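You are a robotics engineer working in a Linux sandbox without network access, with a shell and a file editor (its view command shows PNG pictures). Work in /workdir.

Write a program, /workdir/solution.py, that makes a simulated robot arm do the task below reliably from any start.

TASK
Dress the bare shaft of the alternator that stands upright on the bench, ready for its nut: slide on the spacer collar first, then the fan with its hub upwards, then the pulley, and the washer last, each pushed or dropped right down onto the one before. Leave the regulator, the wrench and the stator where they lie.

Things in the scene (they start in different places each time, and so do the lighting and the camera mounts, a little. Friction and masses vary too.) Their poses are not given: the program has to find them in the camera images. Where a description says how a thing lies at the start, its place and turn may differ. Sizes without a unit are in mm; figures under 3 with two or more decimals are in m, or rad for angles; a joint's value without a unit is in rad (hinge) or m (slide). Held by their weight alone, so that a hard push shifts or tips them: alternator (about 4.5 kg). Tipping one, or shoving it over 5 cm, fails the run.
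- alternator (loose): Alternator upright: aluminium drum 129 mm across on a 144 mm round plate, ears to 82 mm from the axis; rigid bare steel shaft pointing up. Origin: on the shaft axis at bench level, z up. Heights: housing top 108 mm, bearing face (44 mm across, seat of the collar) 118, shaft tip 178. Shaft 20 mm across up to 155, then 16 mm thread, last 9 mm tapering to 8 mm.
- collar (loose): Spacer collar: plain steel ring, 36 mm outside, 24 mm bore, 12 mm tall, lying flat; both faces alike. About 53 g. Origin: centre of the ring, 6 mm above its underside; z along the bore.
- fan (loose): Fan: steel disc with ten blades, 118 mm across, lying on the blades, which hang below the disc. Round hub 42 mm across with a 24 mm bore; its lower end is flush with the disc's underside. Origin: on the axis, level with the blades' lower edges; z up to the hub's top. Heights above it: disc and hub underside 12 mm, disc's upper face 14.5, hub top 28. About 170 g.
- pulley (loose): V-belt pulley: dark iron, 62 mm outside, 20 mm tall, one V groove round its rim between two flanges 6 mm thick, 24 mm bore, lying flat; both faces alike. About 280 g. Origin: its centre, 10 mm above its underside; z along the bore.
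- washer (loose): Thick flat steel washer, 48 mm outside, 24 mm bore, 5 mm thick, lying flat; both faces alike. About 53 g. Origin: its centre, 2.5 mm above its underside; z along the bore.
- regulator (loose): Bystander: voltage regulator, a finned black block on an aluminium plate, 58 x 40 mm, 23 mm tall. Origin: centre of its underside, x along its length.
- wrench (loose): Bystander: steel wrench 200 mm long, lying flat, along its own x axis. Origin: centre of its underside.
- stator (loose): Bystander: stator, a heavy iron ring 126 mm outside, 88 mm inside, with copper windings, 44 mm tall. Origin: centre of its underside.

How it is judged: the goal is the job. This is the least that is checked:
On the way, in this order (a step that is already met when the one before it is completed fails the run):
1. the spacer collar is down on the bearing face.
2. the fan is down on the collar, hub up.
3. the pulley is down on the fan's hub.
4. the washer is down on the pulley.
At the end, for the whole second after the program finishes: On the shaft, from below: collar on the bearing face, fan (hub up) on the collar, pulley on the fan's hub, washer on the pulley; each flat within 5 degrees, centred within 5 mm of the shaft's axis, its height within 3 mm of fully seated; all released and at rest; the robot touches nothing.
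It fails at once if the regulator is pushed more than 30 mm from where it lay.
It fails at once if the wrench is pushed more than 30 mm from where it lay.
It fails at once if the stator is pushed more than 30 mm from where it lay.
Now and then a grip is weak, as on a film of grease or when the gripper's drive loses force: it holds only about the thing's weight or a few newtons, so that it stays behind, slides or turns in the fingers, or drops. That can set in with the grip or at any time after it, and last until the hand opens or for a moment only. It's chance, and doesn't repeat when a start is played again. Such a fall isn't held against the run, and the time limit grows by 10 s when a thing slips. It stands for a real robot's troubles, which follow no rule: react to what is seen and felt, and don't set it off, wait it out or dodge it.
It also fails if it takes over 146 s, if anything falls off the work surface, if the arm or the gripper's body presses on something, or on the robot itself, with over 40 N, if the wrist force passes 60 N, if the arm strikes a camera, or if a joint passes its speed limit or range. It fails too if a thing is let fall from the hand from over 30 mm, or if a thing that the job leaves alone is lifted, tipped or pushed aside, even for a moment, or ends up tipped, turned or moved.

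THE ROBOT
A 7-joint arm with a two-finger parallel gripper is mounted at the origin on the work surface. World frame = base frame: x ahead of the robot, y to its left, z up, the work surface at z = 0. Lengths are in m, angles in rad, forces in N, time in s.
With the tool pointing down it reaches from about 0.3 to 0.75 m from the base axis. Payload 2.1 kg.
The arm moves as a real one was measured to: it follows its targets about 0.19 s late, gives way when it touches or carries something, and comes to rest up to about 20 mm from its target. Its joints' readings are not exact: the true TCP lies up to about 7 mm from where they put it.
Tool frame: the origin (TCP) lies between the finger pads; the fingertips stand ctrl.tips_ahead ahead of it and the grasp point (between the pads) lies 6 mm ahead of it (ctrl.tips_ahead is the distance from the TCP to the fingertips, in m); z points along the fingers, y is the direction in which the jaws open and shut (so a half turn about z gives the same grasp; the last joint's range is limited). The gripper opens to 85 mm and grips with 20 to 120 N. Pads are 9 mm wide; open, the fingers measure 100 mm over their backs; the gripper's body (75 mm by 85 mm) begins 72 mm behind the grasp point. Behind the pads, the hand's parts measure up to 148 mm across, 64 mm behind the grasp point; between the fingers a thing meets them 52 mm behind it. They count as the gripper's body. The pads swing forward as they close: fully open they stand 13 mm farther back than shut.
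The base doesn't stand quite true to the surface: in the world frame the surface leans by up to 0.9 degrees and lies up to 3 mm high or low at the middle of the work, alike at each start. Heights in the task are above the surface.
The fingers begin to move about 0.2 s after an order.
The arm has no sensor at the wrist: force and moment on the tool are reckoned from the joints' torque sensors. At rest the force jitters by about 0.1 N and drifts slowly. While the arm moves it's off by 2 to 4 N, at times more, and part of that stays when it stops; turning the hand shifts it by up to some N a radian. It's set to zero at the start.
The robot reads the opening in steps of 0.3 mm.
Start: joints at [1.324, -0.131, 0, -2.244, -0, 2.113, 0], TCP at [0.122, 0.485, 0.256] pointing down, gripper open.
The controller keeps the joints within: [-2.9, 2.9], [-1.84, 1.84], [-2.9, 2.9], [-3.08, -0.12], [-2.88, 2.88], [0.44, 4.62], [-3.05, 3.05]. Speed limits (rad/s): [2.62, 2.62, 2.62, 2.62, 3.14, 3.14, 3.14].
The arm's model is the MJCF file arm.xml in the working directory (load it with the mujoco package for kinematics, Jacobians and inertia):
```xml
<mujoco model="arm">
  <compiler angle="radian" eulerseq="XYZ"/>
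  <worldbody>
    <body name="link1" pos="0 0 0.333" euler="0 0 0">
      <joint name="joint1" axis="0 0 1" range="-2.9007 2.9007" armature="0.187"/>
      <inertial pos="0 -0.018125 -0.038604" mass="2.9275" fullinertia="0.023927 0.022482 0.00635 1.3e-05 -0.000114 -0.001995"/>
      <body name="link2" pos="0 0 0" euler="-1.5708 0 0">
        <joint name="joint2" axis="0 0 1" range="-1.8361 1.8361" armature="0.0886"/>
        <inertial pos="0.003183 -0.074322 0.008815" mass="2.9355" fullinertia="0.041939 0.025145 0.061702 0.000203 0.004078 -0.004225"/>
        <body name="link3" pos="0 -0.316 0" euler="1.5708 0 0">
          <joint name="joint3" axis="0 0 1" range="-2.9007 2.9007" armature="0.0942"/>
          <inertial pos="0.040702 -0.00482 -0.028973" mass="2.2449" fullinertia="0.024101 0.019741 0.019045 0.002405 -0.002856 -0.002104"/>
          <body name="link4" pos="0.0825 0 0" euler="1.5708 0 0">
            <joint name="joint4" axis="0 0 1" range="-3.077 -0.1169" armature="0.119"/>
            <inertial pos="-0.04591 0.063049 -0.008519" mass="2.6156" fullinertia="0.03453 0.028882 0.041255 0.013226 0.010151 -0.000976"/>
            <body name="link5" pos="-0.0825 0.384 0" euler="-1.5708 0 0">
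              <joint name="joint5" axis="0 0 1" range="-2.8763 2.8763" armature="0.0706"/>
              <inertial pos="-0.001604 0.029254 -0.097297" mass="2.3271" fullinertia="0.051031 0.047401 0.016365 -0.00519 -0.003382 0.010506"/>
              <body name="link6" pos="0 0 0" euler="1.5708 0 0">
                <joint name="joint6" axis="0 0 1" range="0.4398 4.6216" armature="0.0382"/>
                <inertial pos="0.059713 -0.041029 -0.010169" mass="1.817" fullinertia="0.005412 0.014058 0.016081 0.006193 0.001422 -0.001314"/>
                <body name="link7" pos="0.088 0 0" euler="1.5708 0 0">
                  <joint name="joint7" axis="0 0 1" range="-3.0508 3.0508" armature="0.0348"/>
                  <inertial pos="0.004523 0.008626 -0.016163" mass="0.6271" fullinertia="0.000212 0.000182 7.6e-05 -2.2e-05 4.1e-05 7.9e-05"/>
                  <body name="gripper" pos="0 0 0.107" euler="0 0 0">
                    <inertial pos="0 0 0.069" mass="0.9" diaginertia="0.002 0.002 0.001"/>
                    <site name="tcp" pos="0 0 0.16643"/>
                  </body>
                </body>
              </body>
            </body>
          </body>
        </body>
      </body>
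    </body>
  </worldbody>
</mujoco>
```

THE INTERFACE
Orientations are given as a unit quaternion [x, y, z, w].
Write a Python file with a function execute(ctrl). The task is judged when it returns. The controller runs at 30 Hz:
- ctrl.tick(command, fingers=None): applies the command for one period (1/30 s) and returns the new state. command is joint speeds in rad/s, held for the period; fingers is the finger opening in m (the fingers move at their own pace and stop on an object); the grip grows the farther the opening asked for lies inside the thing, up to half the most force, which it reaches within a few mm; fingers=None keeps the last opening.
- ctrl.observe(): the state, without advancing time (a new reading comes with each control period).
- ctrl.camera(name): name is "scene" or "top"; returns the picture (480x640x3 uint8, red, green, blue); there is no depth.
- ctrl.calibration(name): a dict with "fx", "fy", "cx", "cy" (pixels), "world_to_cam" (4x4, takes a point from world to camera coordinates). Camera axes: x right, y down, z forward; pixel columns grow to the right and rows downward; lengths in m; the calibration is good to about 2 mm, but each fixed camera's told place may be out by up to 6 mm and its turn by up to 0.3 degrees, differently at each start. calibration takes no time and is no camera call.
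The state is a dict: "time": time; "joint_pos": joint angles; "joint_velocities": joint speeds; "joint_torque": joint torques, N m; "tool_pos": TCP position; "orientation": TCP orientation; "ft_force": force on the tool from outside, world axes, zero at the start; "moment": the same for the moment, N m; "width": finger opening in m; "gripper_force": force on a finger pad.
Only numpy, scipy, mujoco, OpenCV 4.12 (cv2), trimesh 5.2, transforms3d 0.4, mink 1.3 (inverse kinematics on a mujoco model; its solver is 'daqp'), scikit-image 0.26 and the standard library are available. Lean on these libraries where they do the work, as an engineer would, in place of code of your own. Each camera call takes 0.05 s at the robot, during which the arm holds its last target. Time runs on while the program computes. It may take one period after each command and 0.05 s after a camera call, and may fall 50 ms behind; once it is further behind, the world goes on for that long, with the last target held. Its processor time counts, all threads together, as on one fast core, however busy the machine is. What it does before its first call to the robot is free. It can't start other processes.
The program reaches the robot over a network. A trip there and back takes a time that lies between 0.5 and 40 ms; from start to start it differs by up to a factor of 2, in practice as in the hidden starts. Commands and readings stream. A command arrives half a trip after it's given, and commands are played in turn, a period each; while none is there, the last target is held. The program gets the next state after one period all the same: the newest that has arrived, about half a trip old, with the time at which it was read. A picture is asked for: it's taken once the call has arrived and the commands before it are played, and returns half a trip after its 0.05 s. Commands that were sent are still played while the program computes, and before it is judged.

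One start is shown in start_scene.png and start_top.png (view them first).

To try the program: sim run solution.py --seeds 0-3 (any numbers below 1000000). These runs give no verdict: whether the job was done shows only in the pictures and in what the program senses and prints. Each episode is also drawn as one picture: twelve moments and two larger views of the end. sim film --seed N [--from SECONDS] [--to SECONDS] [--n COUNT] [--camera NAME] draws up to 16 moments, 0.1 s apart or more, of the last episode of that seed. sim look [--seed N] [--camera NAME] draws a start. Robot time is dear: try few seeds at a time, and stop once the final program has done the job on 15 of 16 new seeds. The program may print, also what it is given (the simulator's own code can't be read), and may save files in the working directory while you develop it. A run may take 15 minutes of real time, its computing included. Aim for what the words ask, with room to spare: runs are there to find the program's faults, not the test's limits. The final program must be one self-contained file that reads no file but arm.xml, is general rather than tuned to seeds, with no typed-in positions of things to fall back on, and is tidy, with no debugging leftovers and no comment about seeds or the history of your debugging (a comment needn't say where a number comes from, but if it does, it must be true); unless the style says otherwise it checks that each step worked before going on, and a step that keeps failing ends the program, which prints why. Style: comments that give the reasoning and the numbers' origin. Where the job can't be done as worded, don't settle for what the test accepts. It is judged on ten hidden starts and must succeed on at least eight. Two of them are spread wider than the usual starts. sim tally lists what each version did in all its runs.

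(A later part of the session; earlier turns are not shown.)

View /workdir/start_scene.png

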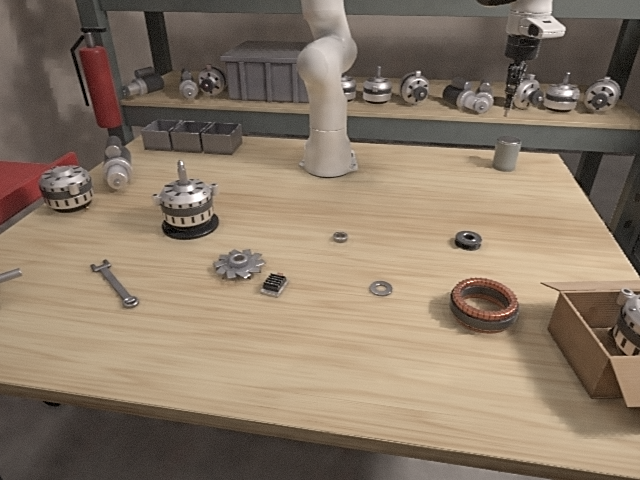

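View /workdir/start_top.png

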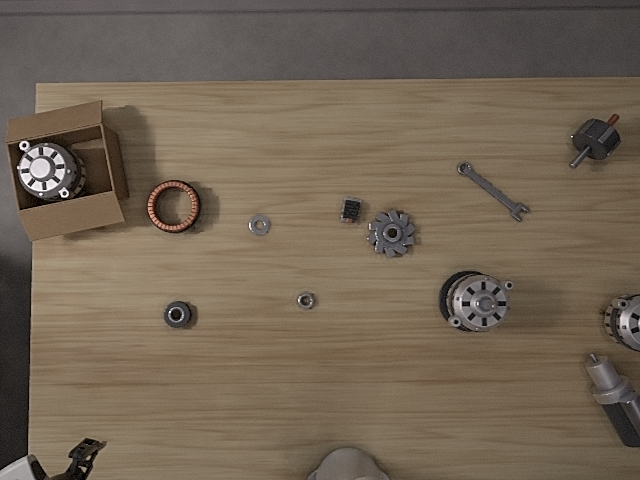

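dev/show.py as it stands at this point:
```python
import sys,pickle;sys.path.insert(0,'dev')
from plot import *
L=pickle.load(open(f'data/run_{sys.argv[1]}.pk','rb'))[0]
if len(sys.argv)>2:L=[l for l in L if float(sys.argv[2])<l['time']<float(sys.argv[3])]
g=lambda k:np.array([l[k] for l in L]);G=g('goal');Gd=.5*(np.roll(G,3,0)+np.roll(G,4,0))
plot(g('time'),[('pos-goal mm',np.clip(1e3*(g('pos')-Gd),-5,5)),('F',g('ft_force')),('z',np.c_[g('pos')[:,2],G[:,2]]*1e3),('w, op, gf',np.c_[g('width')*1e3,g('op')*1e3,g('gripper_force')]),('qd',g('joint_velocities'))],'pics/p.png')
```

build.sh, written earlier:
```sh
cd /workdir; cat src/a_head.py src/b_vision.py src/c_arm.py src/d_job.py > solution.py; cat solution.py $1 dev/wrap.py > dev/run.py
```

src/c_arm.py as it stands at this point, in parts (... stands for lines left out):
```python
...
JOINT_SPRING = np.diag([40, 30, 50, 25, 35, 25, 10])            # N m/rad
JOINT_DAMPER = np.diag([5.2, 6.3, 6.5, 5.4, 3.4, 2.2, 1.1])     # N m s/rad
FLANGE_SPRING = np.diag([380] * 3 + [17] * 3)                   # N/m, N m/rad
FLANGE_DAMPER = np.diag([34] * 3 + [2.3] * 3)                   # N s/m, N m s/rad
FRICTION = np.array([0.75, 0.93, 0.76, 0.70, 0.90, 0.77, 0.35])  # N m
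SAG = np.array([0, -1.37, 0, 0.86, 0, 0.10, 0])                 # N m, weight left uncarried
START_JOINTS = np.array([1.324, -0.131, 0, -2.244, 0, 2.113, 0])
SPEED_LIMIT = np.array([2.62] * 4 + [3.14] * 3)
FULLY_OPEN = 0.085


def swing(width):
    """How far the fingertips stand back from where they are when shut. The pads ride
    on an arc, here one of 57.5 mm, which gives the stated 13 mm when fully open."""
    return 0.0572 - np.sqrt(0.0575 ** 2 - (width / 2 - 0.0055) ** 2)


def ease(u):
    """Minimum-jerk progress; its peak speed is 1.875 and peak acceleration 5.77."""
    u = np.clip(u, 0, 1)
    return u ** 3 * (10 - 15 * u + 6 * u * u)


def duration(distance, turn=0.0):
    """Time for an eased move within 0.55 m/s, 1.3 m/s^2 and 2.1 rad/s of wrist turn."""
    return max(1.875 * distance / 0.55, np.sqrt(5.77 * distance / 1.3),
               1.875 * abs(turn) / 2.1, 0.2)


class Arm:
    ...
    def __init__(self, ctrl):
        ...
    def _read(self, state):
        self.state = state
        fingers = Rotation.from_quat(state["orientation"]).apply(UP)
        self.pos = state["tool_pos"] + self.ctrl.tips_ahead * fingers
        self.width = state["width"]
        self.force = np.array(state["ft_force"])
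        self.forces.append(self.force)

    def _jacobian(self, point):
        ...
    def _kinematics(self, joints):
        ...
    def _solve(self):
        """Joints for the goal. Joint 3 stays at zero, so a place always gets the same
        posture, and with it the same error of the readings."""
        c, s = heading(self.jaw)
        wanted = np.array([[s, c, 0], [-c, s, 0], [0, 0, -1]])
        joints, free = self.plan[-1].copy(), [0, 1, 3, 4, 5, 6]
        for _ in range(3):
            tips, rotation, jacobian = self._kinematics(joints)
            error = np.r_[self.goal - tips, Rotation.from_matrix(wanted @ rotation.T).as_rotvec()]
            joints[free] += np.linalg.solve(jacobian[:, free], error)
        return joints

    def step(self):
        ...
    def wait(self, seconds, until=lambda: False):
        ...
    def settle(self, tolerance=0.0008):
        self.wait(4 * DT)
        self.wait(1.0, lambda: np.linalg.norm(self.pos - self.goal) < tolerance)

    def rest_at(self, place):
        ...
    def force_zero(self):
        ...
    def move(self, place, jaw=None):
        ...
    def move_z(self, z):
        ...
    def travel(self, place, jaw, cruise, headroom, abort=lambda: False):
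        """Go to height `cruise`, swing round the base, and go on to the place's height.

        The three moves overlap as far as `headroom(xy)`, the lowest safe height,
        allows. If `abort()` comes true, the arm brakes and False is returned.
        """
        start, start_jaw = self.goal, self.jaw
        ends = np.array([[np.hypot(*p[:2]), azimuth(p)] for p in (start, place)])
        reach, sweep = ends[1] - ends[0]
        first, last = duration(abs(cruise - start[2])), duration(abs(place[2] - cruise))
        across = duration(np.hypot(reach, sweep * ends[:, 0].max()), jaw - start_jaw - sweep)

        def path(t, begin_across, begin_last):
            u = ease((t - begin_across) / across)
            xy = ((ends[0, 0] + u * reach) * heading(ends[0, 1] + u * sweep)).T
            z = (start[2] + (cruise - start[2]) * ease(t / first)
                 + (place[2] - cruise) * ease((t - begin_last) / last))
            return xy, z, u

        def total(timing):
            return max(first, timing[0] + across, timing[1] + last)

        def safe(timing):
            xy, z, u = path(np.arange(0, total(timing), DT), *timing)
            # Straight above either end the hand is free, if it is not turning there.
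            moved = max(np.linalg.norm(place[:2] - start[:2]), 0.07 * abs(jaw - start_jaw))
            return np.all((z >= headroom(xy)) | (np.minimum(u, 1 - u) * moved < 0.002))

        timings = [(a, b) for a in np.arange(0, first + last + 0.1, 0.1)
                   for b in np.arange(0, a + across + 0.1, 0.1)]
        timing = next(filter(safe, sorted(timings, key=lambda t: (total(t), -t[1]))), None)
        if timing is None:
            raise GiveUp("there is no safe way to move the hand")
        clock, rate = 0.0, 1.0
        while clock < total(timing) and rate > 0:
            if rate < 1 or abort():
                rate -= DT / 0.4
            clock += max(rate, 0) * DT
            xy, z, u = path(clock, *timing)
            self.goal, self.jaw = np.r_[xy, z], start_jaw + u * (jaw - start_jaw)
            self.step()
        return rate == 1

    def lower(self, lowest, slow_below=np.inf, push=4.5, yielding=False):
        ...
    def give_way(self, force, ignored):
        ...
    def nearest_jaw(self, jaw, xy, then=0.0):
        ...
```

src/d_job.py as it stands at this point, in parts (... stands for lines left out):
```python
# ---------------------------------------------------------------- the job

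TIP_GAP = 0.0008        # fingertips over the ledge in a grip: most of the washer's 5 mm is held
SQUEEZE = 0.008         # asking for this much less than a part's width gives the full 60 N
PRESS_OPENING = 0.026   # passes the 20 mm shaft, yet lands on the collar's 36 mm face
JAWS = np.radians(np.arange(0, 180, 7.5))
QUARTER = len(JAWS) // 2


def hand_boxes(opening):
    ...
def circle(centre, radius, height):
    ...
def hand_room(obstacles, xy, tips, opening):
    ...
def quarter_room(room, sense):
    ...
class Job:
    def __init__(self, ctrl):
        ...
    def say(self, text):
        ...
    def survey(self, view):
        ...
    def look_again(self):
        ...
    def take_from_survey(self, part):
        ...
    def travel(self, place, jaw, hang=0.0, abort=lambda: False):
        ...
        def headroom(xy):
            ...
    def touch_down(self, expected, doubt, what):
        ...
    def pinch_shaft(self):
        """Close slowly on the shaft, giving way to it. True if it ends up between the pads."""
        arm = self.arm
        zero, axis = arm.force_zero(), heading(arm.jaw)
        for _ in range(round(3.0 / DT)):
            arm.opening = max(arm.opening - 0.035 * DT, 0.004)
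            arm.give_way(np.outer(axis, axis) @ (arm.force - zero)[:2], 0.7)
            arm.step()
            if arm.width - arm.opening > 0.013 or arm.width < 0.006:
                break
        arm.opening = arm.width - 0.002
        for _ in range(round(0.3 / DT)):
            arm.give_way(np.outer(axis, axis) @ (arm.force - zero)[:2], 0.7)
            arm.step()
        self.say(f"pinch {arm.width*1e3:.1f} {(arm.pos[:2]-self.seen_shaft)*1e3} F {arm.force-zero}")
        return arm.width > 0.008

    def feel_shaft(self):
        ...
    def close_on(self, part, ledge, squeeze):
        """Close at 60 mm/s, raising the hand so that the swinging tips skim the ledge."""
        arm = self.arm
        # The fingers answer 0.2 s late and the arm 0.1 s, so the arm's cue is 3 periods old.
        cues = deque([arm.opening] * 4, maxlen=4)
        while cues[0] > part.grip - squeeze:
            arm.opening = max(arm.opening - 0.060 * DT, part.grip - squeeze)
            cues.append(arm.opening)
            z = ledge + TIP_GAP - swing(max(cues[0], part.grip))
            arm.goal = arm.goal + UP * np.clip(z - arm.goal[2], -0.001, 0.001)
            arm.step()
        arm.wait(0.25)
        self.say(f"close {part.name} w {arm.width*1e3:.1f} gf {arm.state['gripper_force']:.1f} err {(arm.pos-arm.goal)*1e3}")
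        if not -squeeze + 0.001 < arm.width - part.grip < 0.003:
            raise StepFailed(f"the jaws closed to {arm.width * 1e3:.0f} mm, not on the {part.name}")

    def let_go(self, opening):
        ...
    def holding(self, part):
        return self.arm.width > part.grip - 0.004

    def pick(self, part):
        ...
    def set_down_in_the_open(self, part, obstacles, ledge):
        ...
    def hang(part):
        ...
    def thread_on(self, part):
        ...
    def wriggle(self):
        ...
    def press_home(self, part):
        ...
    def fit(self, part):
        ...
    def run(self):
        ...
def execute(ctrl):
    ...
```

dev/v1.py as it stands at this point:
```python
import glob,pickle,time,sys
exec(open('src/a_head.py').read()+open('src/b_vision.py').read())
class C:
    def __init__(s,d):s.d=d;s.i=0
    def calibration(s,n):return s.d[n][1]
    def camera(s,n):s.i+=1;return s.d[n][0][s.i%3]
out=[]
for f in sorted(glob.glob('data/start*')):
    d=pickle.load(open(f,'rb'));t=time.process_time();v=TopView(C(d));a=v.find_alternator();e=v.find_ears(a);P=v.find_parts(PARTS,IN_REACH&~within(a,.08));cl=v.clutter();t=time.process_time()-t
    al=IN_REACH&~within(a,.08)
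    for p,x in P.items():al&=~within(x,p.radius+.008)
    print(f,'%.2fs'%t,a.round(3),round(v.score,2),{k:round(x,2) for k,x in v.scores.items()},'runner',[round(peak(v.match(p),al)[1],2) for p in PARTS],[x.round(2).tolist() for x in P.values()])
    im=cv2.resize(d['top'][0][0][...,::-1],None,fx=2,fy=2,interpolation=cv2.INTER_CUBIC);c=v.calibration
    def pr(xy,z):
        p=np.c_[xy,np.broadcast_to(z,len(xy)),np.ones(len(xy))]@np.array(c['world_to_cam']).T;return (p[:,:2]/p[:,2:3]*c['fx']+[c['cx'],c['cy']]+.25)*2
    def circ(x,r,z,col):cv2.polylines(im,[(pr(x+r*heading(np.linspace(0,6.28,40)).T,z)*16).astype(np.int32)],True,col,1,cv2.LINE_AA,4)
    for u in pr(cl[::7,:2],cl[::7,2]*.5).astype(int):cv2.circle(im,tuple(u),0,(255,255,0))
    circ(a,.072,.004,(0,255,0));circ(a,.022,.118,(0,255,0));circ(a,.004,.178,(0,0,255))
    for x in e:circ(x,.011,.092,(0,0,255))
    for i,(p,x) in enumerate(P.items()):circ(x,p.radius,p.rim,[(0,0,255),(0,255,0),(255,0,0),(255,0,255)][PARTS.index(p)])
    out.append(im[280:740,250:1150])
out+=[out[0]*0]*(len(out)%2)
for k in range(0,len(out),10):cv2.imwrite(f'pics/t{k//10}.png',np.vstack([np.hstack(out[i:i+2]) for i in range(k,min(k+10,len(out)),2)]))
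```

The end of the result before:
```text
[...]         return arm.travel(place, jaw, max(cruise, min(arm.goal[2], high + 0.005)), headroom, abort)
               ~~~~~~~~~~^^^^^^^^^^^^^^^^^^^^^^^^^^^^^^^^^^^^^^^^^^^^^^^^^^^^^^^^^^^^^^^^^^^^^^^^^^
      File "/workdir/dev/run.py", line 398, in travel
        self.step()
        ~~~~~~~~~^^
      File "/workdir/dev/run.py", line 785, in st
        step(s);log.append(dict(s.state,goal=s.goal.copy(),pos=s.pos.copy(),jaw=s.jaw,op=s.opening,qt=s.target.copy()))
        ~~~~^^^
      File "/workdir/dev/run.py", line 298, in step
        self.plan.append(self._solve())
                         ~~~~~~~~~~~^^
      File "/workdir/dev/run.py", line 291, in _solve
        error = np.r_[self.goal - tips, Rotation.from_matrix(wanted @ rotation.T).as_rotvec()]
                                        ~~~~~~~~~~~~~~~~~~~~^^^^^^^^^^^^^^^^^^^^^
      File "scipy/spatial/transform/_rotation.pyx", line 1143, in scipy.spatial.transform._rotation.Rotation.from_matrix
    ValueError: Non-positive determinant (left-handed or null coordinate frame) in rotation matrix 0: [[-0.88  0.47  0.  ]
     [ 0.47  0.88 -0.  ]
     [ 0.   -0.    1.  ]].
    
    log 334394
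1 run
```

```bash
cd /workdir; sed -i 's/\[\[s, c, 0\], \[-c, s, 0\]/[[s, -c, 0], [-c, -s, 0]/' src/c_arm.py; sh dev/build.sh; sim run dev/run.py --seeds 2; python dev/show.py 334394 0 35
```

View /workdir/pics/p.png

```text
seed 2: ran (44.08 s, 0.06 s of it while the program computed)
  peaks (forces smoothed over 0.04 s; joint_speed as a share of its limit): {'wrist_N': 9.94, 'joint_speed': 0.66}
  printed:
       8.5 s  pinch 16.2 [-5.94 -0.55] F [1.08 0.25 0.68]
      13.9 s  pinch 16.8 [-5.65 -5.92] F [-1.29  0.76  5.6 ]
      19.2 s  pinch 16.8 [-5.67 -5.85] F [ 0.32  0.3  -1.49]
      24.6 s  pinch 16.8 [-5.65 -5.94] F [0.67 0.12 1.92]
      30.0 s  pinch 16.8 [-5.71 -5.88] F [-0.62  0.21  1.72]
      35.3 s  pinch 16.8 [-5.82 -5.94] F [-1.19 -0.49  0.47]
      40.7 s  pinch 16.8 [-5.68 -5.91] F [ 0.07 -0.61 -0.8 ]
    Stopped: the fingers did not find the shaft.
    log 334394
seed 2 drawn, picture: /workdir/pics/film_13_2.png
1 run
```

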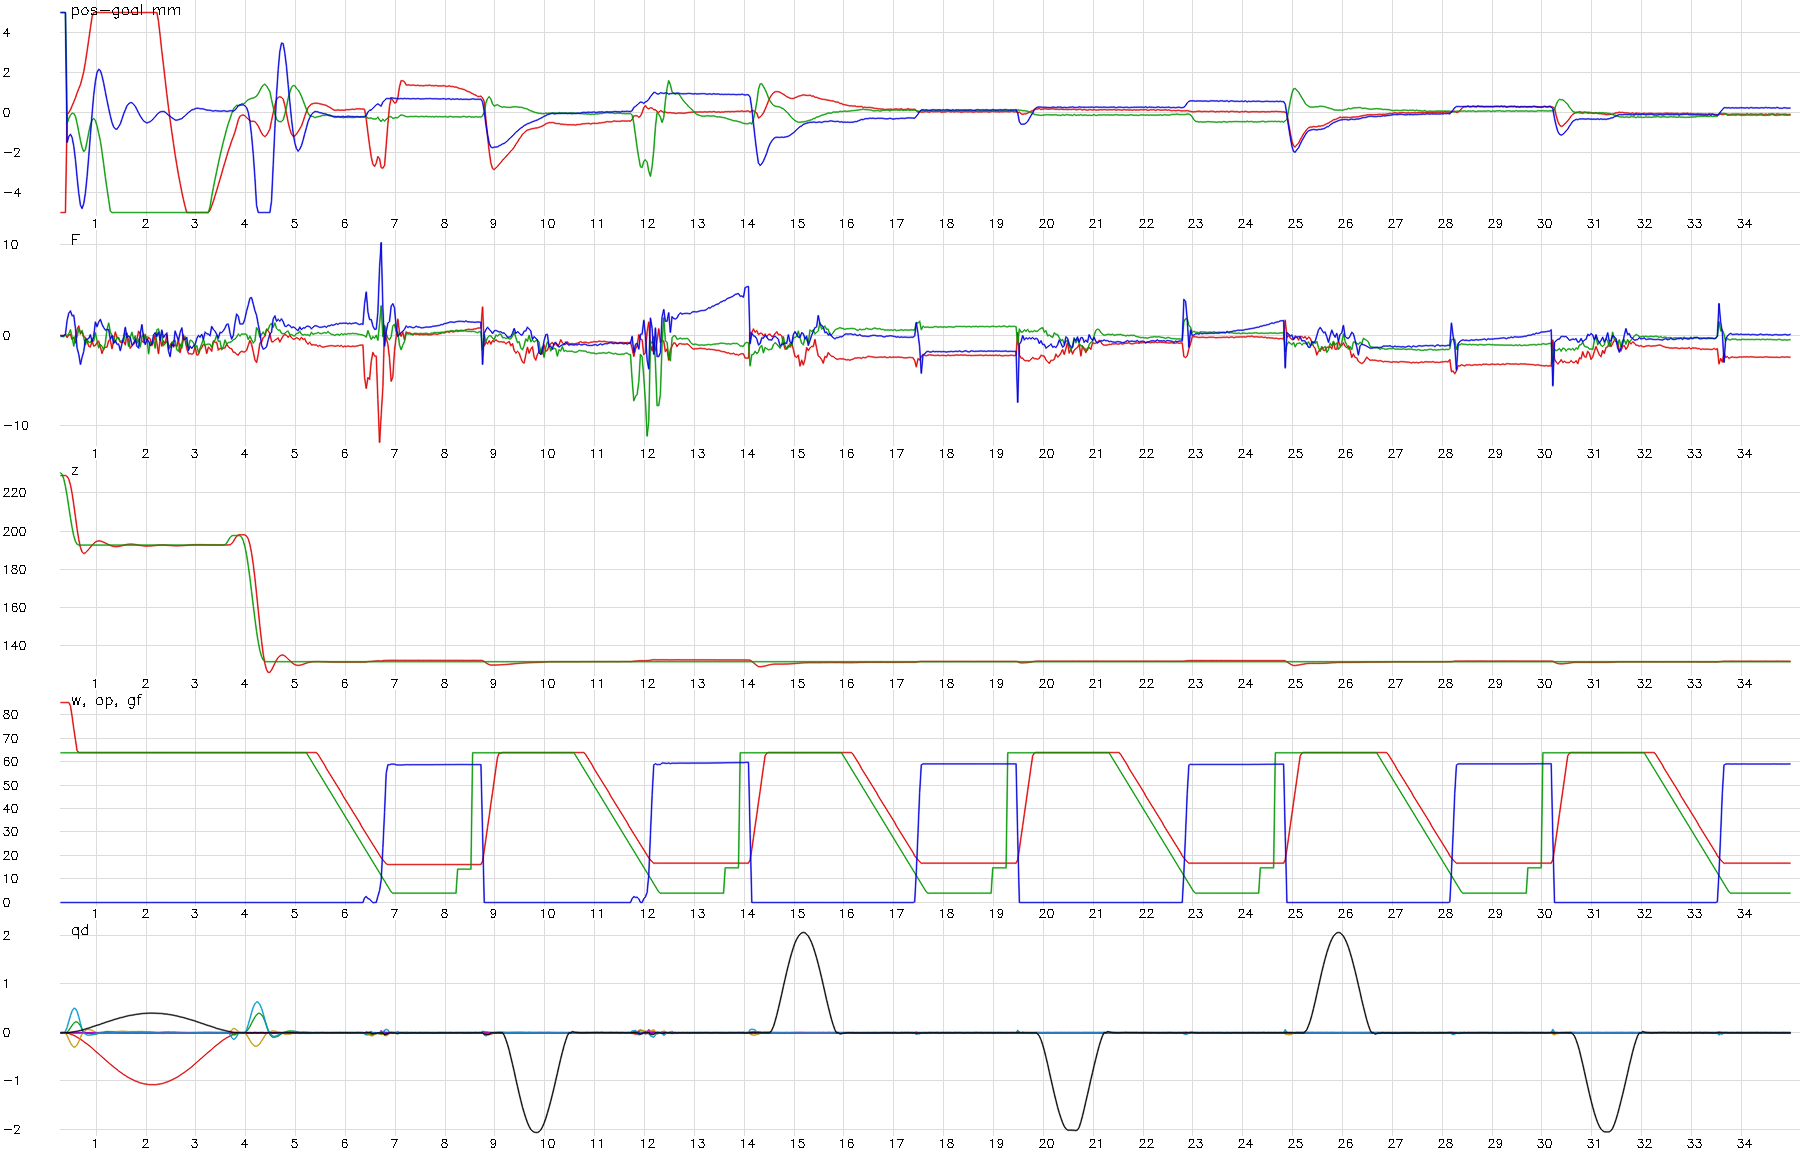

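```bash
cd /workdir; python -c "
import pickle,numpy as np
np.set_printoptions(precision=2,suppress=True)
L=pickle.load(open('data/run_334394.pk','rb'))[0];g=lambda k:np.array([l[k] for l in L])
for l in L:
  if 17.2<l['time']<17.7 or 6.3<l['time']<7.2: print('%.2f %.1f %.1f %.1f'%(l['time'],l['op']*1e3,l['width']*1e3,l['gripper_force']),l['ft_force'],(l['pos']-l['goal'])*1e3)
t,G,P=g('time'),g('goal'),g('pos')
for d in np.arange(1.5,4,.25):
  E=P-np.stack([np.interp(t-d/30,t,G[:,k]) for k in range(3)],1);print(d,E[(t>1)&(t<3.8)].std(0)*1e3,E[(t>3.9)&(t<5)].std(0)*1e3)
"
```

```text
6.31 25.5 32.8 0.0 [-1.05  0.08  1.28] [ 0.19 -0.22 -0.22]
6.34 24.3 31.6 0.0 [-1.05  0.05  1.23] [ 0.18 -0.22 -0.22]
6.38 23.2 30.5 2.0 [-4.64 -0.04  3.52] [ 0.16 -0.19 -0.22]
6.41 22.0 29.4 2.6 [-5.83 -0.16  4.8 ] [ 0.13 -0.17 -0.16]
6.44 20.8 28.2 1.6 [-4.64  0.55  2.6 ] [ 0.07 -0.24  0.03]
6.47 19.7 27.1 1.5 [-4.86  0.04  1.75] [-0.08 -0.21  0.1 ]
6.51 18.5 25.9 0.6 [-2.85 -0.44  1.77] [-0.4  -0.19  0.12]
6.54 17.3 24.8 0.0 [-1.86 -0.13  1.06] [-1.08 -0.25  0.21]
6.58 16.2 23.7 0.0 [-2.26 -0.29  0.68] [-1.63 -0.27  0.3 ]
6.61 15.0 22.5 0.0 [-2.27  0.03  0.72] [-1.8  -0.28  0.39]
6.64 13.8 21.4 2.6 [-7.05 -0.52  2.55] [-1.68 -0.21  0.42]
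6.67 12.7 20.2 5.1 [-11.81   1.31   7.52] [-1.16 -0.32  0.37]
6.71 11.5 19.1 9.6 [-8.77  3.29 10.28] [-0.67 -0.34  0.32]
6.74 10.3 18.2 23.3 [-5.73 -0.13  3.04] [ 0.15 -0.2   0.52]
6.78 9.2 17.4 38.6 [ 1.02  1.14 -1.16] [ 0.43 -0.28  0.61]
6.81 8.0 16.5 55.2 [-0.27  0.22  0.42] [ 0.39 -0.26  0.68]
6.84 6.8 16.2 58.9 [-0.96 -0.29  1.35] [ 0.43 -0.22  0.7 ]
6.88 5.7 16.2 58.9 [-2.52 -0.46  1.56] [ 0.51 -0.2   0.7 ]
6.91 4.5 16.2 59.1 [-5.05 -0.12  3.24] [ 0.85 -0.21  0.73]
6.94 4.0 16.2 59.1 [-4.57  1.08  3.52] [ 1.32 -0.25  0.72]
6.97 4.0 16.2 59.1 [-1.68  1.23  3.05] [ 1.64 -0.22  0.71]
7.01 4.0 16.2 58.9 [-0.11  0.42  0.87] [ 1.64 -0.2   0.7 ]
7.04 4.0 16.2 58.8 [ 1.81  0.39 -0.1 ] [ 1.52 -0.23  0.69]
7.08 4.0 16.2 58.8 [ 0.34 -1.04  0.14] [ 1.37 -0.17  0.69]
7.11 4.0 16.2 58.8 [-0.09 -1.56  0.34] [ 1.42 -0.13  0.7 ]
7.14 4.0 16.2 58.8 [ 0.37 -1.06  0.46] [ 1.37 -0.15  0.68]
7.17 4.0 16.2 58.8 [-0.45 -0.65  0.69] [ 1.43 -0.17  0.71]
17.21 19.7 27.1 0.0 [-2.47  0.62 -0.17] [ 0.15  0.12 -0.3 ]
17.24 18.5 25.9 0.0 [-2.46  0.62 -0.19] [ 0.16  0.11 -0.28]
17.27 17.3 24.8 0.0 [-2.45  0.6  -0.2 ] [ 0.19  0.13 -0.27]
17.31 16.2 23.7 0.0 [-2.41  0.61 -0.2 ] [ 0.16  0.1  -0.27]
17.34 15.0 22.5 0.0 [-2.44  0.63 -0.17] [ 0.16  0.11 -0.27]
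17.38 13.8 21.4 0.0 [-2.46  0.61 -0.18] [ 0.16  0.11 -0.28]
17.41 12.7 19.9 0.3 [-2.77  0.6  -0.05] [ 0.16  0.12 -0.29]
17.44 11.5 19.1 13.0 [-3.46  1.44  1.43] [ 0.09  0.09 -0.19]
17.48 10.3 18.2 29.8 [-2.57  1.38  0.22] [ 0.05  0.07 -0.09]
17.51 9.2 17.4 46.8 [-2.69  1.59 -1.24] [0.06 0.06 0.05]
17.54 8.0 16.8 58.9 [-2.34  0.65 -4.16] [0.05 0.1  0.12]
17.57 6.8 16.8 59.2 [-2.09  1.02 -2.14] [0.04 0.09 0.14]
17.61 5.7 16.8 59.3 [-2.18  0.91 -2.04] [0.03 0.08 0.12]
17.64 4.5 16.8 59.3 [-2.23  0.92 -1.8 ] [0.04 0.08 0.13]
17.68 4.0 16.8 59.3 [-2.17  0.94 -1.75] [0.02 0.09 0.11]
1.5 [5.78 5.63 0.73] [0.62 0.58 4.54]
1.75 [4.28 4.21 0.7 ] [0.62 0.58 4.02]
2.0 [2.78 2.8  0.67] [0.62 0.58 3.56]
2.25 [1.36 1.41 0.64] [0.62 0.58 3.25]
2.5 [0.74 0.4  0.61] [0.62 0.58 3.06]
2.75 [1.96 1.53 0.59] [0.62 0.58 3.01]
3.0 [3.43 2.93 0.58] [0.62 0.58 3.1 ]
3.25 [4.93 4.33 0.57] [0.62 0.58 3.44]
3.5 [6.45 5.73 0.56] [0.62 0.58 3.86]
3.75 [7.96 7.14 0.57] [0.62 0.58 4.34]
```

```bash
cd /workdir; python - <<'E'
import re
def sub(f,a,b):
    s=open(f).read();assert s.count(a)==1,(a,s.count(a));open(f,'w').write(s.replace(a,b))
A='src/c_arm.py';J='src/d_job.py'
sub(A,'''    """Time for an eased move within 0.55 m/s, 1.3 m/s^2 and 2.1 rad/s of wrist turn."""
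    return max(1.875 * distance / 0.55, np.sqrt(5.77 * distance / 1.3),
               1.875 * abs(turn) / 2.1, 0.2)''','''    """Time for an eased move within 0.55 m/s, 2.1 rad/s of wrist turn, and a jerk of
    6 m/s^3, above which the soft arm overshoots by millimetres."""
    return max(1.875 * distance / 0.55, np.cbrt(60 * distance / 6), 1.875 * abs(turn) / 2.1, 0.2)''')
sub(A,"its peak speed is 1.875 and peak acceleration 5.77","its peak speed is 1.875 and its peak jerk 60")
sub(A,'''        self.width = state["width"]
''','''        self.squeeze = state["gripper_force"]
        self.width = state["width"] + FINGER_FLEX * self.squeeze
''')
sub(A,'''FULLY_OPEN = 0.085
''','''FULLY_OPEN = 0.085
FINGER_FLEX = 0.0032 / 60   # m/N: at 60 N the 20 mm shaft reads as 16.8 mm
''')
s=open(J).read();a=s.index('        for _ in range(round(3.0 / DT)):');b=s.index('        self.say(f"pinch')
s=s[:a]+'''        # At 30 mm/s one pad pushes the hand over with some 10 N at most; it takes about
        # 20 N at this height to tip the alternator. The last 0.5 s is for coming to rest.
        for _ in range(round(((arm.opening - 0.015) / 0.030 + 0.5) / DT)):
            arm.opening = max(arm.opening - 0.030 * DT, 0.015)
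            arm.give_way(np.outer(axis, axis) @ (arm.force - zero)[:2], 0.7)
            arm.step()
'''+s[b:]
open(J,'w').write(s)
sub(J,"return arm.width > 0.008","return arm.width > 0.016")
sub(J,"if not -squeeze + 0.001 < arm.width - part.grip < 0.003","if not -0.005 < arm.width - part.grip < 0.003")
E
sh dev/build.sh; sim run dev/run.py --seeds 2; python dev/show.py 334394 12 45
```

View /workdir/pics/p.png

```text
seed 2: ran (73.38 s, 0.08 s of it while the program computed)
  peaks (forces smoothed over 0.04 s; joint_speed as a share of its limit): {'wrist_N': 9.77, 'joint_speed': 0.66}
  printed:
       7.0 s  pinch 19.7 [-5.68 -1.04] F [-2.27 -1.17 -0.17]
      10.1 s  pinch 20.0 [-5.85 -5.9 ] F [-2.59  0.3   3.53]
      11.6 s  shaft felt -5.4, -5.9 mm from where it was seen; bench at -1.6 mm
      11.6 s  pick collar [0.68 0.12] gap 30.0 best 30.0
      15.9 s  ledge 2.4
      16.8 s  close collar w 36.0 gf 60.9 err [ 0.74  0.18 -0.35]
      20.0 s  close collar w 36.0 gf 60.9 err [ 0.63 -0.06 -0.33]
      25.5 s  stop 0.4 off [ 0.21 -0.14] w 36.0 F [-2.72 -0.58  4.01]
      27.7 s  collar seated, its top -0.2 mm from the drawing
      27.7 s  pick fan [ 0.55 -0.25] gap 30.0 best 30.0
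      31.3 s  ledge 0.6
      32.2 s  close fan w 41.2 gf 61.6 err [0.4  0.07 0.03]
      35.0 s  close fan w 42.4 gf 62.4 err [ 0.22 -0.09  0.49]
      39.9 s  stop 0.5 off [ 0.72 -0.68] w 42.4 F [-2.55 -0.84  3.19]
      42.1 s  fan seated, its top -0.2 mm from the drawing
      42.1 s  pick pulley [0.52 0.28] gap 30.0 best 30.0
      46.7 s  ledge -0.3
      47.6 s  close pulley w 62.7 gf 64.9 err [1.16 0.52 0.59]
      50.4 s  close pulley w 61.3 gf 65.4 err [0.42 0.53 0.05]
      55.6 s  stop 1.3 off [0.06 0.2 ] w 61.4 F [-2.27  0.84  1.88]
      57.8 s  pulley seated, its top -0.0 mm from the drawing
      57.8 s  pick washer [ 0.53 -0.04] gap 30.0 best 30.0
      61.2 s  ledge -0.6
      62.2 s  close washer w 46.9 gf 61.2 err [ 0.36 -0.33  0.59]
      65.0 s  close washer w 45.7 gf 61.0 err [ 1.05 -0.09  0.79]
      68.6 s  stop 0.9 off [-0.01 -0.25] w 45.7 F [-0.86  0.34  4.17]
      70.8 s  washer seated, its top -0.2 mm from the drawing
      71.9 s  all four parts are on the shaft
    log 334394
seed 2 drawn, picture: /workdir/pics/film_14_2.png
1 run
```

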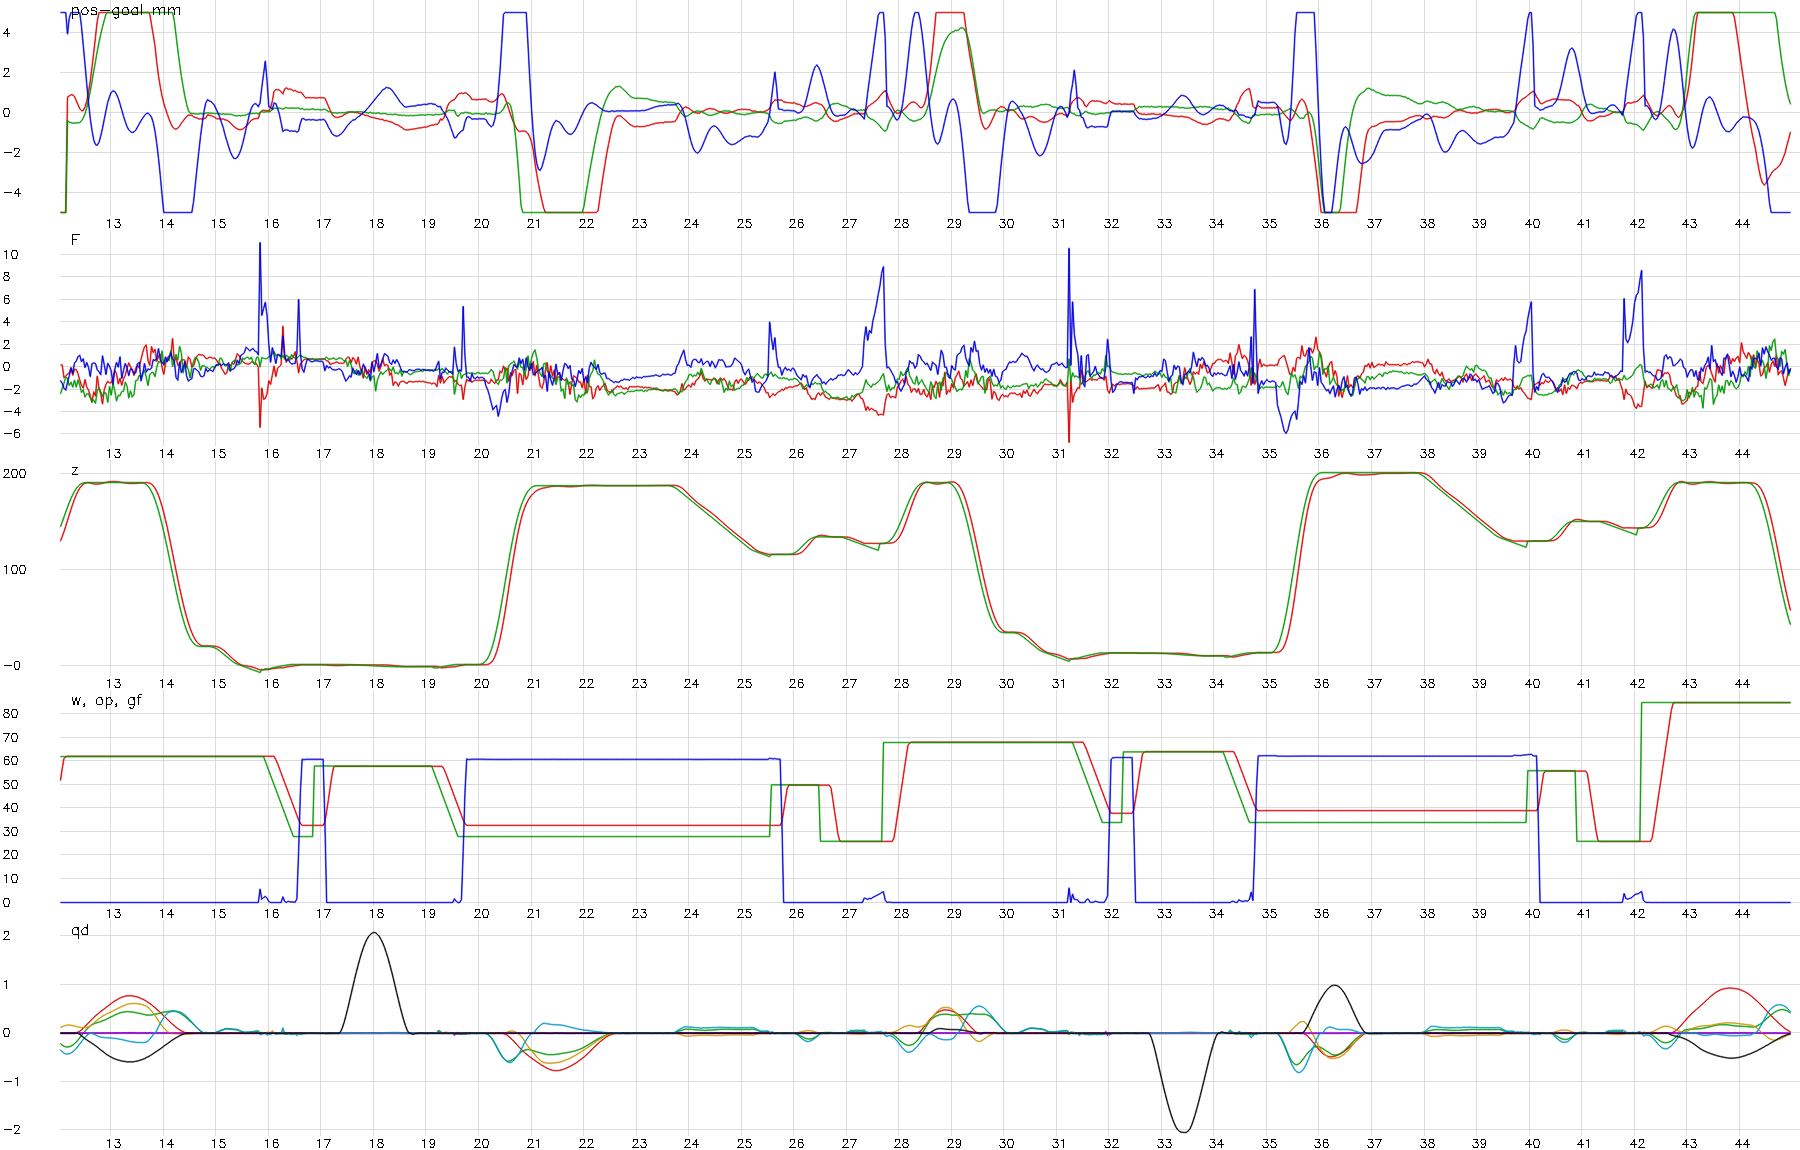

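View /workdir/pics/film_14_2.png

```bash
cd /workdir; cat > dev/ed.py <<'E'
def sub(f,a,b):
    s=open(f).read();assert s.count(a)==1,(a,s.count(a));open(f,'w').write(s.replace(a,b))
def between(f,a,b,new):
    s=open(f).read();i=s.index(a);j=s.index(b,i) if b else len(s);open(f,'w').write(s[:i]+new+s[j:])
H='src/a_head.py';V='src/b_vision.py';A='src/c_arm.py';J='src/d_job.py'
E
python - <<'E'
exec(open('dev/ed.py').read())
sub(A,"key=lambda t: (total(t), -t[1])","key=lambda t: total(t) - 0.4 * t[1]")
sub(A,"np.linalg.norm(self.pos - self.goal) < tolerance","np.linalg.norm((self.pos - self.goal) * [1, 1, 0.4]) < tolerance")
sub(J,"SQUEEZE = 0.008 ","SQUEEZE = 0.011 ")
sub(J,"part.grip - 0.004\n","part.grip - 0.007\n")
sub(J,"if not -0.005 <","if not -0.007 <")
E
sh dev/build.sh; sim run dev/run.py --seeds 1,4,5,9 || sim run dev/run.py --seeds 4-5
```

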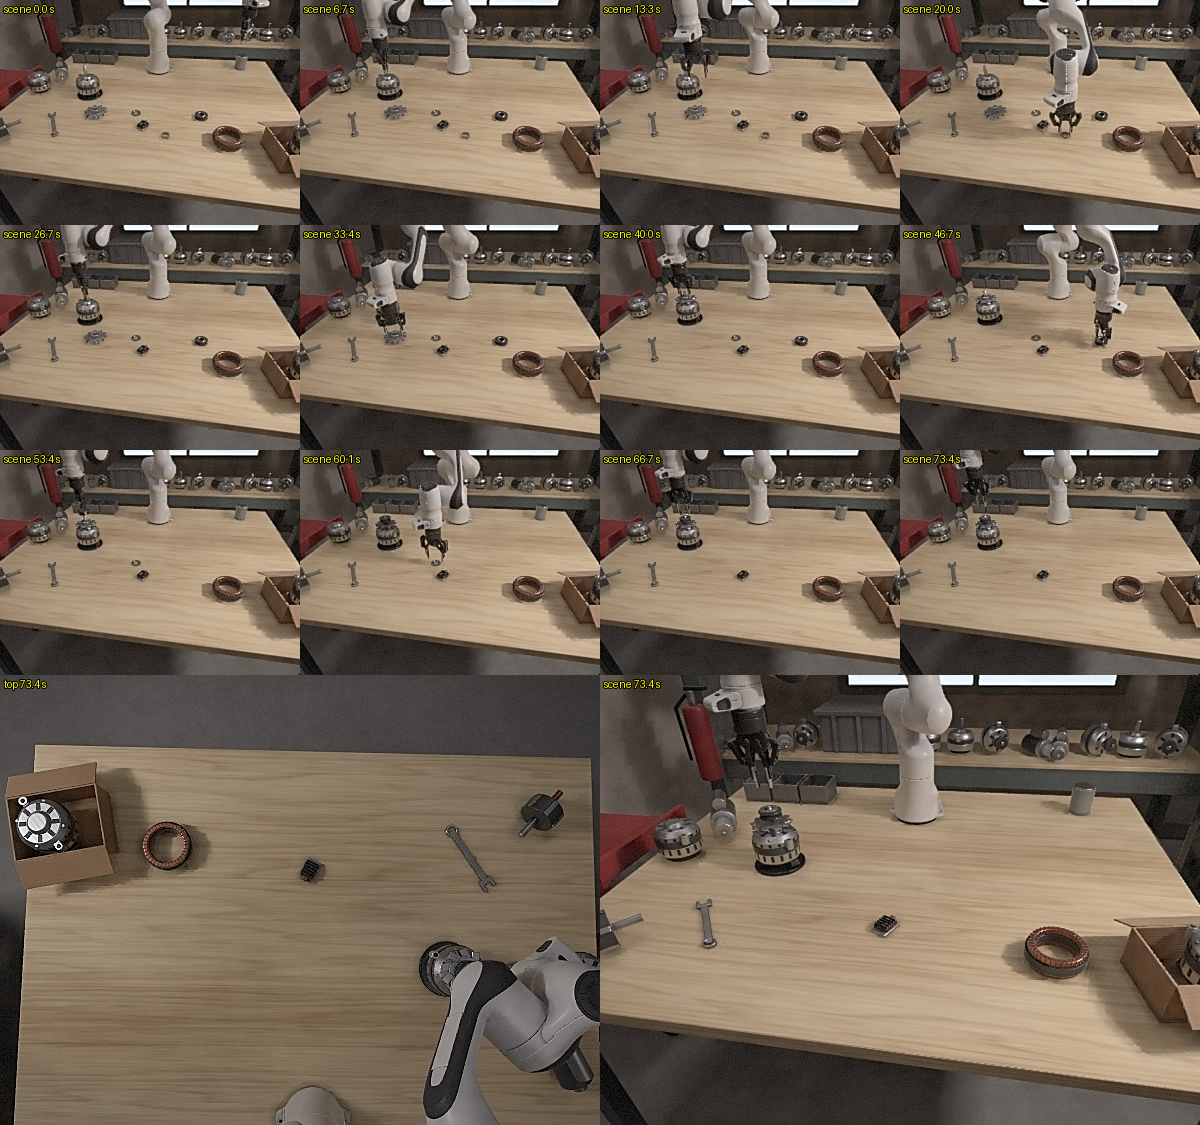

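```text
seed 1: ran (89.08 s, 0.1 s of it while the program computed)
  peaks (forces smoothed over 0.04 s; joint_speed as a share of its limit): {'wrist_N': 9.71, 'joint_speed': 0.66}
  printed:
       5.8 s  pinch 15.1 [-0.31 -0.43] F [-1.04  0.02  0.09]
      10.1 s  pinch 20.0 [10.24 -9.55] F [-3.14 -0.55  2.68]
      13.2 s  pinch 20.0 [  8.25 -11.75] F [-0.89  1.01  1.34]
      14.7 s  shaft felt 8.3, -11.8 mm from where it was seen; bench at -0.2 mm
      14.7 s  pick collar [ 0.59 -0.1 ] gap 3.6 best 22.8
      18.5 s  ledge 1.1
      19.5 s  close collar w 34.8 gf 59.6 err [ 0.5   0.06 -0.31]
      19.5 s  moving the collar to a clear spot
      25.7 s  close collar w 34.8 gf 59.3 err [ 0.43 -0.83  0.09]
      29.7 s  stop 0.2 off [ 0.1  -0.16] w 34.8 F [-2.63  0.6   6.61]
      31.6 s  collar seated, its top +0.1 mm from the drawing
      31.6 s  pick fan [0.5  0.32] gap 30.0 best 30.0
      35.2 s  ledge -0.8
      36.2 s  close fan w 42.1 gf 62.2 err [0.28 0.45 0.11]
      39.0 s  close fan w 41.2 gf 61.1 err [ 0.41  0.14 -0.01]
      43.5 s  stop 0.8 off [ 0.12 -0.1 ] w 41.2 F [-4.06  1.02  4.23]
      45.5 s  fan seated, its top +0.0 mm from the drawing
      45.5 s  pick pulley [ 0.51 -0.34] gap 30.0 best 30.0
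      49.2 s  ledge 0.3
      50.2 s  close pulley w 61.8 gf 63.4 err [ 0.79 -0.21  0.68]
      53.0 s  close pulley w 60.4 gf 15.6 err [ 0.43 -0.26  0.47]
      53.8 s  the pulley slipped out of the hand
      55.9 s  pick pulley [ 0.51 -0.33] gap 30.0 best 30.0
      59.5 s  ledge 1.2
      60.5 s  close pulley w 61.0 gf 64.6 err [ 0.65 -0.56  0.22]
      63.3 s  close pulley w 63.0 gf 64.9 err [ 0.42 -0.26  0.14]
      67.2 s  stop 4.6 off [0.62 0.09] w 62.6 F [-4.43  0.73  2.12]
      74.3 s  pulley seated, its top -0.2 mm from the drawing
      74.3 s  pick washer [0.63 0.23] gap 15.9 best 30.0
      77.9 s  ledge 1.4
      78.9 s  close washer w 46.9 gf 61.2 err [0.7  0.55 0.04]
      81.7 s  close washer w 45.7 gf 61.3 err [ 0.59 -0.7   0.25]
      84.6 s  stop 1.0 off [0.07 0.08] w 45.7 F [-3.72  0.52  2.48]
      86.5 s  washer seated, its top +0.1 mm from the drawing
      87.6 s  all four parts are on the shaft
    log 660645
seed 4: ran (76.63 s, 0.09 s of it while the program computed)
  peaks (forces smoothed over 0.04 s; joint_speed as a share of its limit): {'wrist_N': 9.57, 'joint_speed': 0.66}
  printed:
       6.8 s  pinch 17.2 [4.81 1.05] F [-0.94 -0.05  2.92]
      11.1 s  pinch 20.0 [ 5.61 -7.41] F [-2.57  0.09  1.94]
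      14.2 s  pinch 20.0 [ 6.15 -7.03] F [0.57 1.25 0.35]
      15.6 s  shaft felt 6.2, -7.3 mm from where it was seen; bench at -1.0 mm
      15.6 s  pick collar [0.6  0.09] gap 16.4 best 30.0
      20.1 s  ledge 0.8
      21.1 s  close collar w 35.9 gf 57.8 err [ 0.68  0.32 -0.31]
      23.9 s  close collar w 36.0 gf 60.5 err [ 0.61 -0.42 -0.01]
      28.8 s  stop 0.4 off [ 0.15 -0.23] w 36.0 F [1.38 2.64 4.78]
      30.9 s  collar seated, its top -0.3 mm from the drawing
      30.9 s  pick fan [ 0.67 -0.08] gap 30.0 best 30.0
      34.4 s  ledge 2.8
      35.4 s  close fan w 41.2 gf 61.5 err [ 0.39  0.27 -0.08]
      38.3 s  close fan w 42.4 gf 62.6 err [ 0.22 -0.11 -0.54]
      42.8 s  stop 0.3 off [ 0.11 -0.19] w 42.4 F [1.71 4.86 7.96]
      44.7 s  fan seated, its top -0.1 mm from the drawing
      44.7 s  pick pulley [ 0.46 -0.04] gap 30.0 best 30.0
      48.4 s  ledge -1.6
      49.4 s  close pulley w 61.1 gf 66.0 err [ 0.24 -0.59  0.72]
      52.1 s  close pulley w 63.0 gf 65.2 err [0.75 0.3  0.72]
      56.3 s  stop 1.0 off [ 0.77 -0.28] w 63.1 F [0.9  3.51 2.1 ]
      58.7 s  pulley seated, its top -0.2 mm from the drawing
      58.7 s  pick washer [0.58 0.39] gap 11.7 best 30.0
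      63.2 s  ledge 0.7
      64.2 s  close washer w 45.1 gf 60.9 err [0.67 0.38 0.09]
      67.1 s  close washer w 46.6 gf 61.0 err [0.27 0.18 0.17]
      71.8 s  stop 1.0 off [ 0.72 -0.3 ] w 46.6 F [2.33 3.8  4.93]
      74.0 s  washer seated, its top -0.2 mm from the drawing
      75.2 s  all four parts are on the shaft
    log 534153
seed 5: ran (69.44 s, 0.07 s of it while the program computed)
  peaks (forces smoothed over 0.04 s; joint_speed as a share of its limit): {'wrist_N': 11.87, 'joint_speed': 0.66}
  printed:
       4.8 s  pinch 19.7 [-0.06  1.38] F [-0.2   0.07  1.25]
       7.9 s  pinch 20.0 [2.98 1.17] F [-0.01 -2.26  0.97]
       9.5 s  shaft felt 3.0, 1.3 mm from where it was seen; bench at -3.6 mm
       9.5 s  pick collar [ 0.37 -0.21] gap 30.0 best 30.0
      13.8 s  ledge -1.9
      14.8 s  close collar w 34.0 gf 60.3 err [0.14 0.1  0.2 ]
      17.6 s  close collar w 34.4 gf 15.0 err [ 0.08 -0.07  0.14]
      23.4 s  stop -0.5 off [0.68 0.44] w 34.7 F [ 0.52 -1.69  5.04]
      25.2 s  collar seated, its top -0.1 mm from the drawing
      25.2 s  pick fan [ 0.47 -0.05] gap 30.0 best 30.0
      28.9 s  ledge -1.4
      29.9 s  close fan w 40.9 gf 60.9 err [ 0.51 -0.01  0.35]
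      32.8 s  close fan w 42.4 gf 62.3 err [ 0.6  -0.05  0.43]
      37.6 s  stop 0.3 off [0.26 0.03] w 42.4 F [-1.1  -3.11  5.79]
      39.8 s  fan seated, its top -0.2 mm from the drawing
      39.8 s  pick pulley [0.64 0.12] gap 20.6 best 30.0
      43.4 s  ledge 1.9
      44.3 s  close pulley w 61.6 gf 64.3 err [ 0.9  -0.04  0.42]
      47.0 s  close pulley w 61.9 gf 65.7 err [ 0.58 -0.08  0.18]
      51.4 s  stop 1.1 off [ 0.09 -0.21] w 62.0 F [ 1.5  -2.5   2.26]
      53.7 s  pulley seated, its top -0.1 mm from the drawing
      53.7 s  pick washer [ 0.58 -0.01] gap 29.5 best 30.0
      57.0 s  ledge 0.2
      58.0 s  close washer w 45.7 gf 61.6 err [0.38 0.45 0.31]
      60.9 s  close washer w 46.9 gf 61.2 err [ 0.8  -0.22  0.74]
      64.7 s  stop 0.7 off [0.31 0.02] w 46.9 F [-1.35 -1.5  10.15]
      66.9 s  washer seated, its top -0.3 mm from the drawing
      68.0 s  all four parts are on the shaft
    log 525739
seed 9: ran (67.69 s, 0.08 s of it while the program computed)
  peaks (forces smoothed over 0.04 s; joint_speed as a share of its limit): {'wrist_N': 11.38, 'joint_speed': 0.66}
  printed:
       6.0 s  pinch 20.0 [-4.77 -4.32] F [ 0.05 -0.16  0.89]
       9.1 s  pinch 20.0 [-3.54 -5.97] F [-0.09 -1.16  0.82]
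      10.6 s  shaft felt -3.5, -6.0 mm from where it was seen; bench at -0.5 mm
      10.6 s  pick collar [ 0.41 -0.33] gap 20.4 best 30.0
      14.3 s  ledge -0.7
      15.3 s  close collar w 34.5 gf 59.7 err [ 0.17  0.03 -0.27]
      18.2 s  close collar w 34.5 gf 59.5 err [ 0.24 -0.16  0.14]
      22.5 s  stop 0.2 off [0.14 0.07] w 34.6 F [-3.46 -0.9   4.  ]
      24.4 s  collar seated, its top -0.2 mm from the drawing
      24.4 s  pick fan [ 0.49 -0.24] gap 30.0 best 30.0
      28.3 s  ledge -0.3
      29.3 s  close fan w 42.1 gf 61.8 err [ 0.38 -0.09  0.06]
      32.2 s  close fan w 41.7 gf 60.8 err [ 0.34 -0.18  0.23]
      36.3 s  stop 0.3 off [ 0.14 -0.17] w 41.8 F [-3.1  -0.76  5.  ]
      38.5 s  fan seated, its top -0.3 mm from the drawing
      38.5 s  pick pulley [0.67 0.21] gap 30.0 best 30.0
      42.2 s  ledge 2.5
      43.1 s  close pulley w 63.0 gf 5.1 err [ 0.44  0.07 -0.24]
      45.9 s  close pulley w 61.0 gf 64.5 err [0.41 0.46 0.03]
      49.7 s  stop 1.0 off [0.06 0.07] w 61.0 F [-4.62 -0.88  3.13]
      51.9 s  pulley seated, its top -0.1 mm from the drawing
      51.9 s  pick washer [0.44 0.32] gap 30.0 best 30.0
      55.4 s  ledge -2.0
      56.4 s  close washer w 45.7 gf 61.6 err [ 0.39 -0.35  0.27]
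      59.3 s  close washer w 46.9 gf 61.2 err [0.49 0.41 0.35]
      62.9 s  stop 0.8 off [ 0.11 -0.36] w 46.9 F [-2.66 -0.96  2.27]
      65.1 s  washer seated, its top -0.2 mm from the drawing
      66.2 s  all four parts are on the shaft
    log 627291
seed 1 drawn, picture: /workdir/pics/film_18_1.png
seed 4 drawn, picture: /workdir/pics/film_18_4.png
seed 5 drawn, picture: /workdir/pics/film_18_5.png
seed 9 drawn, picture: /workdir/pics/film_18_9.png
4 run
```

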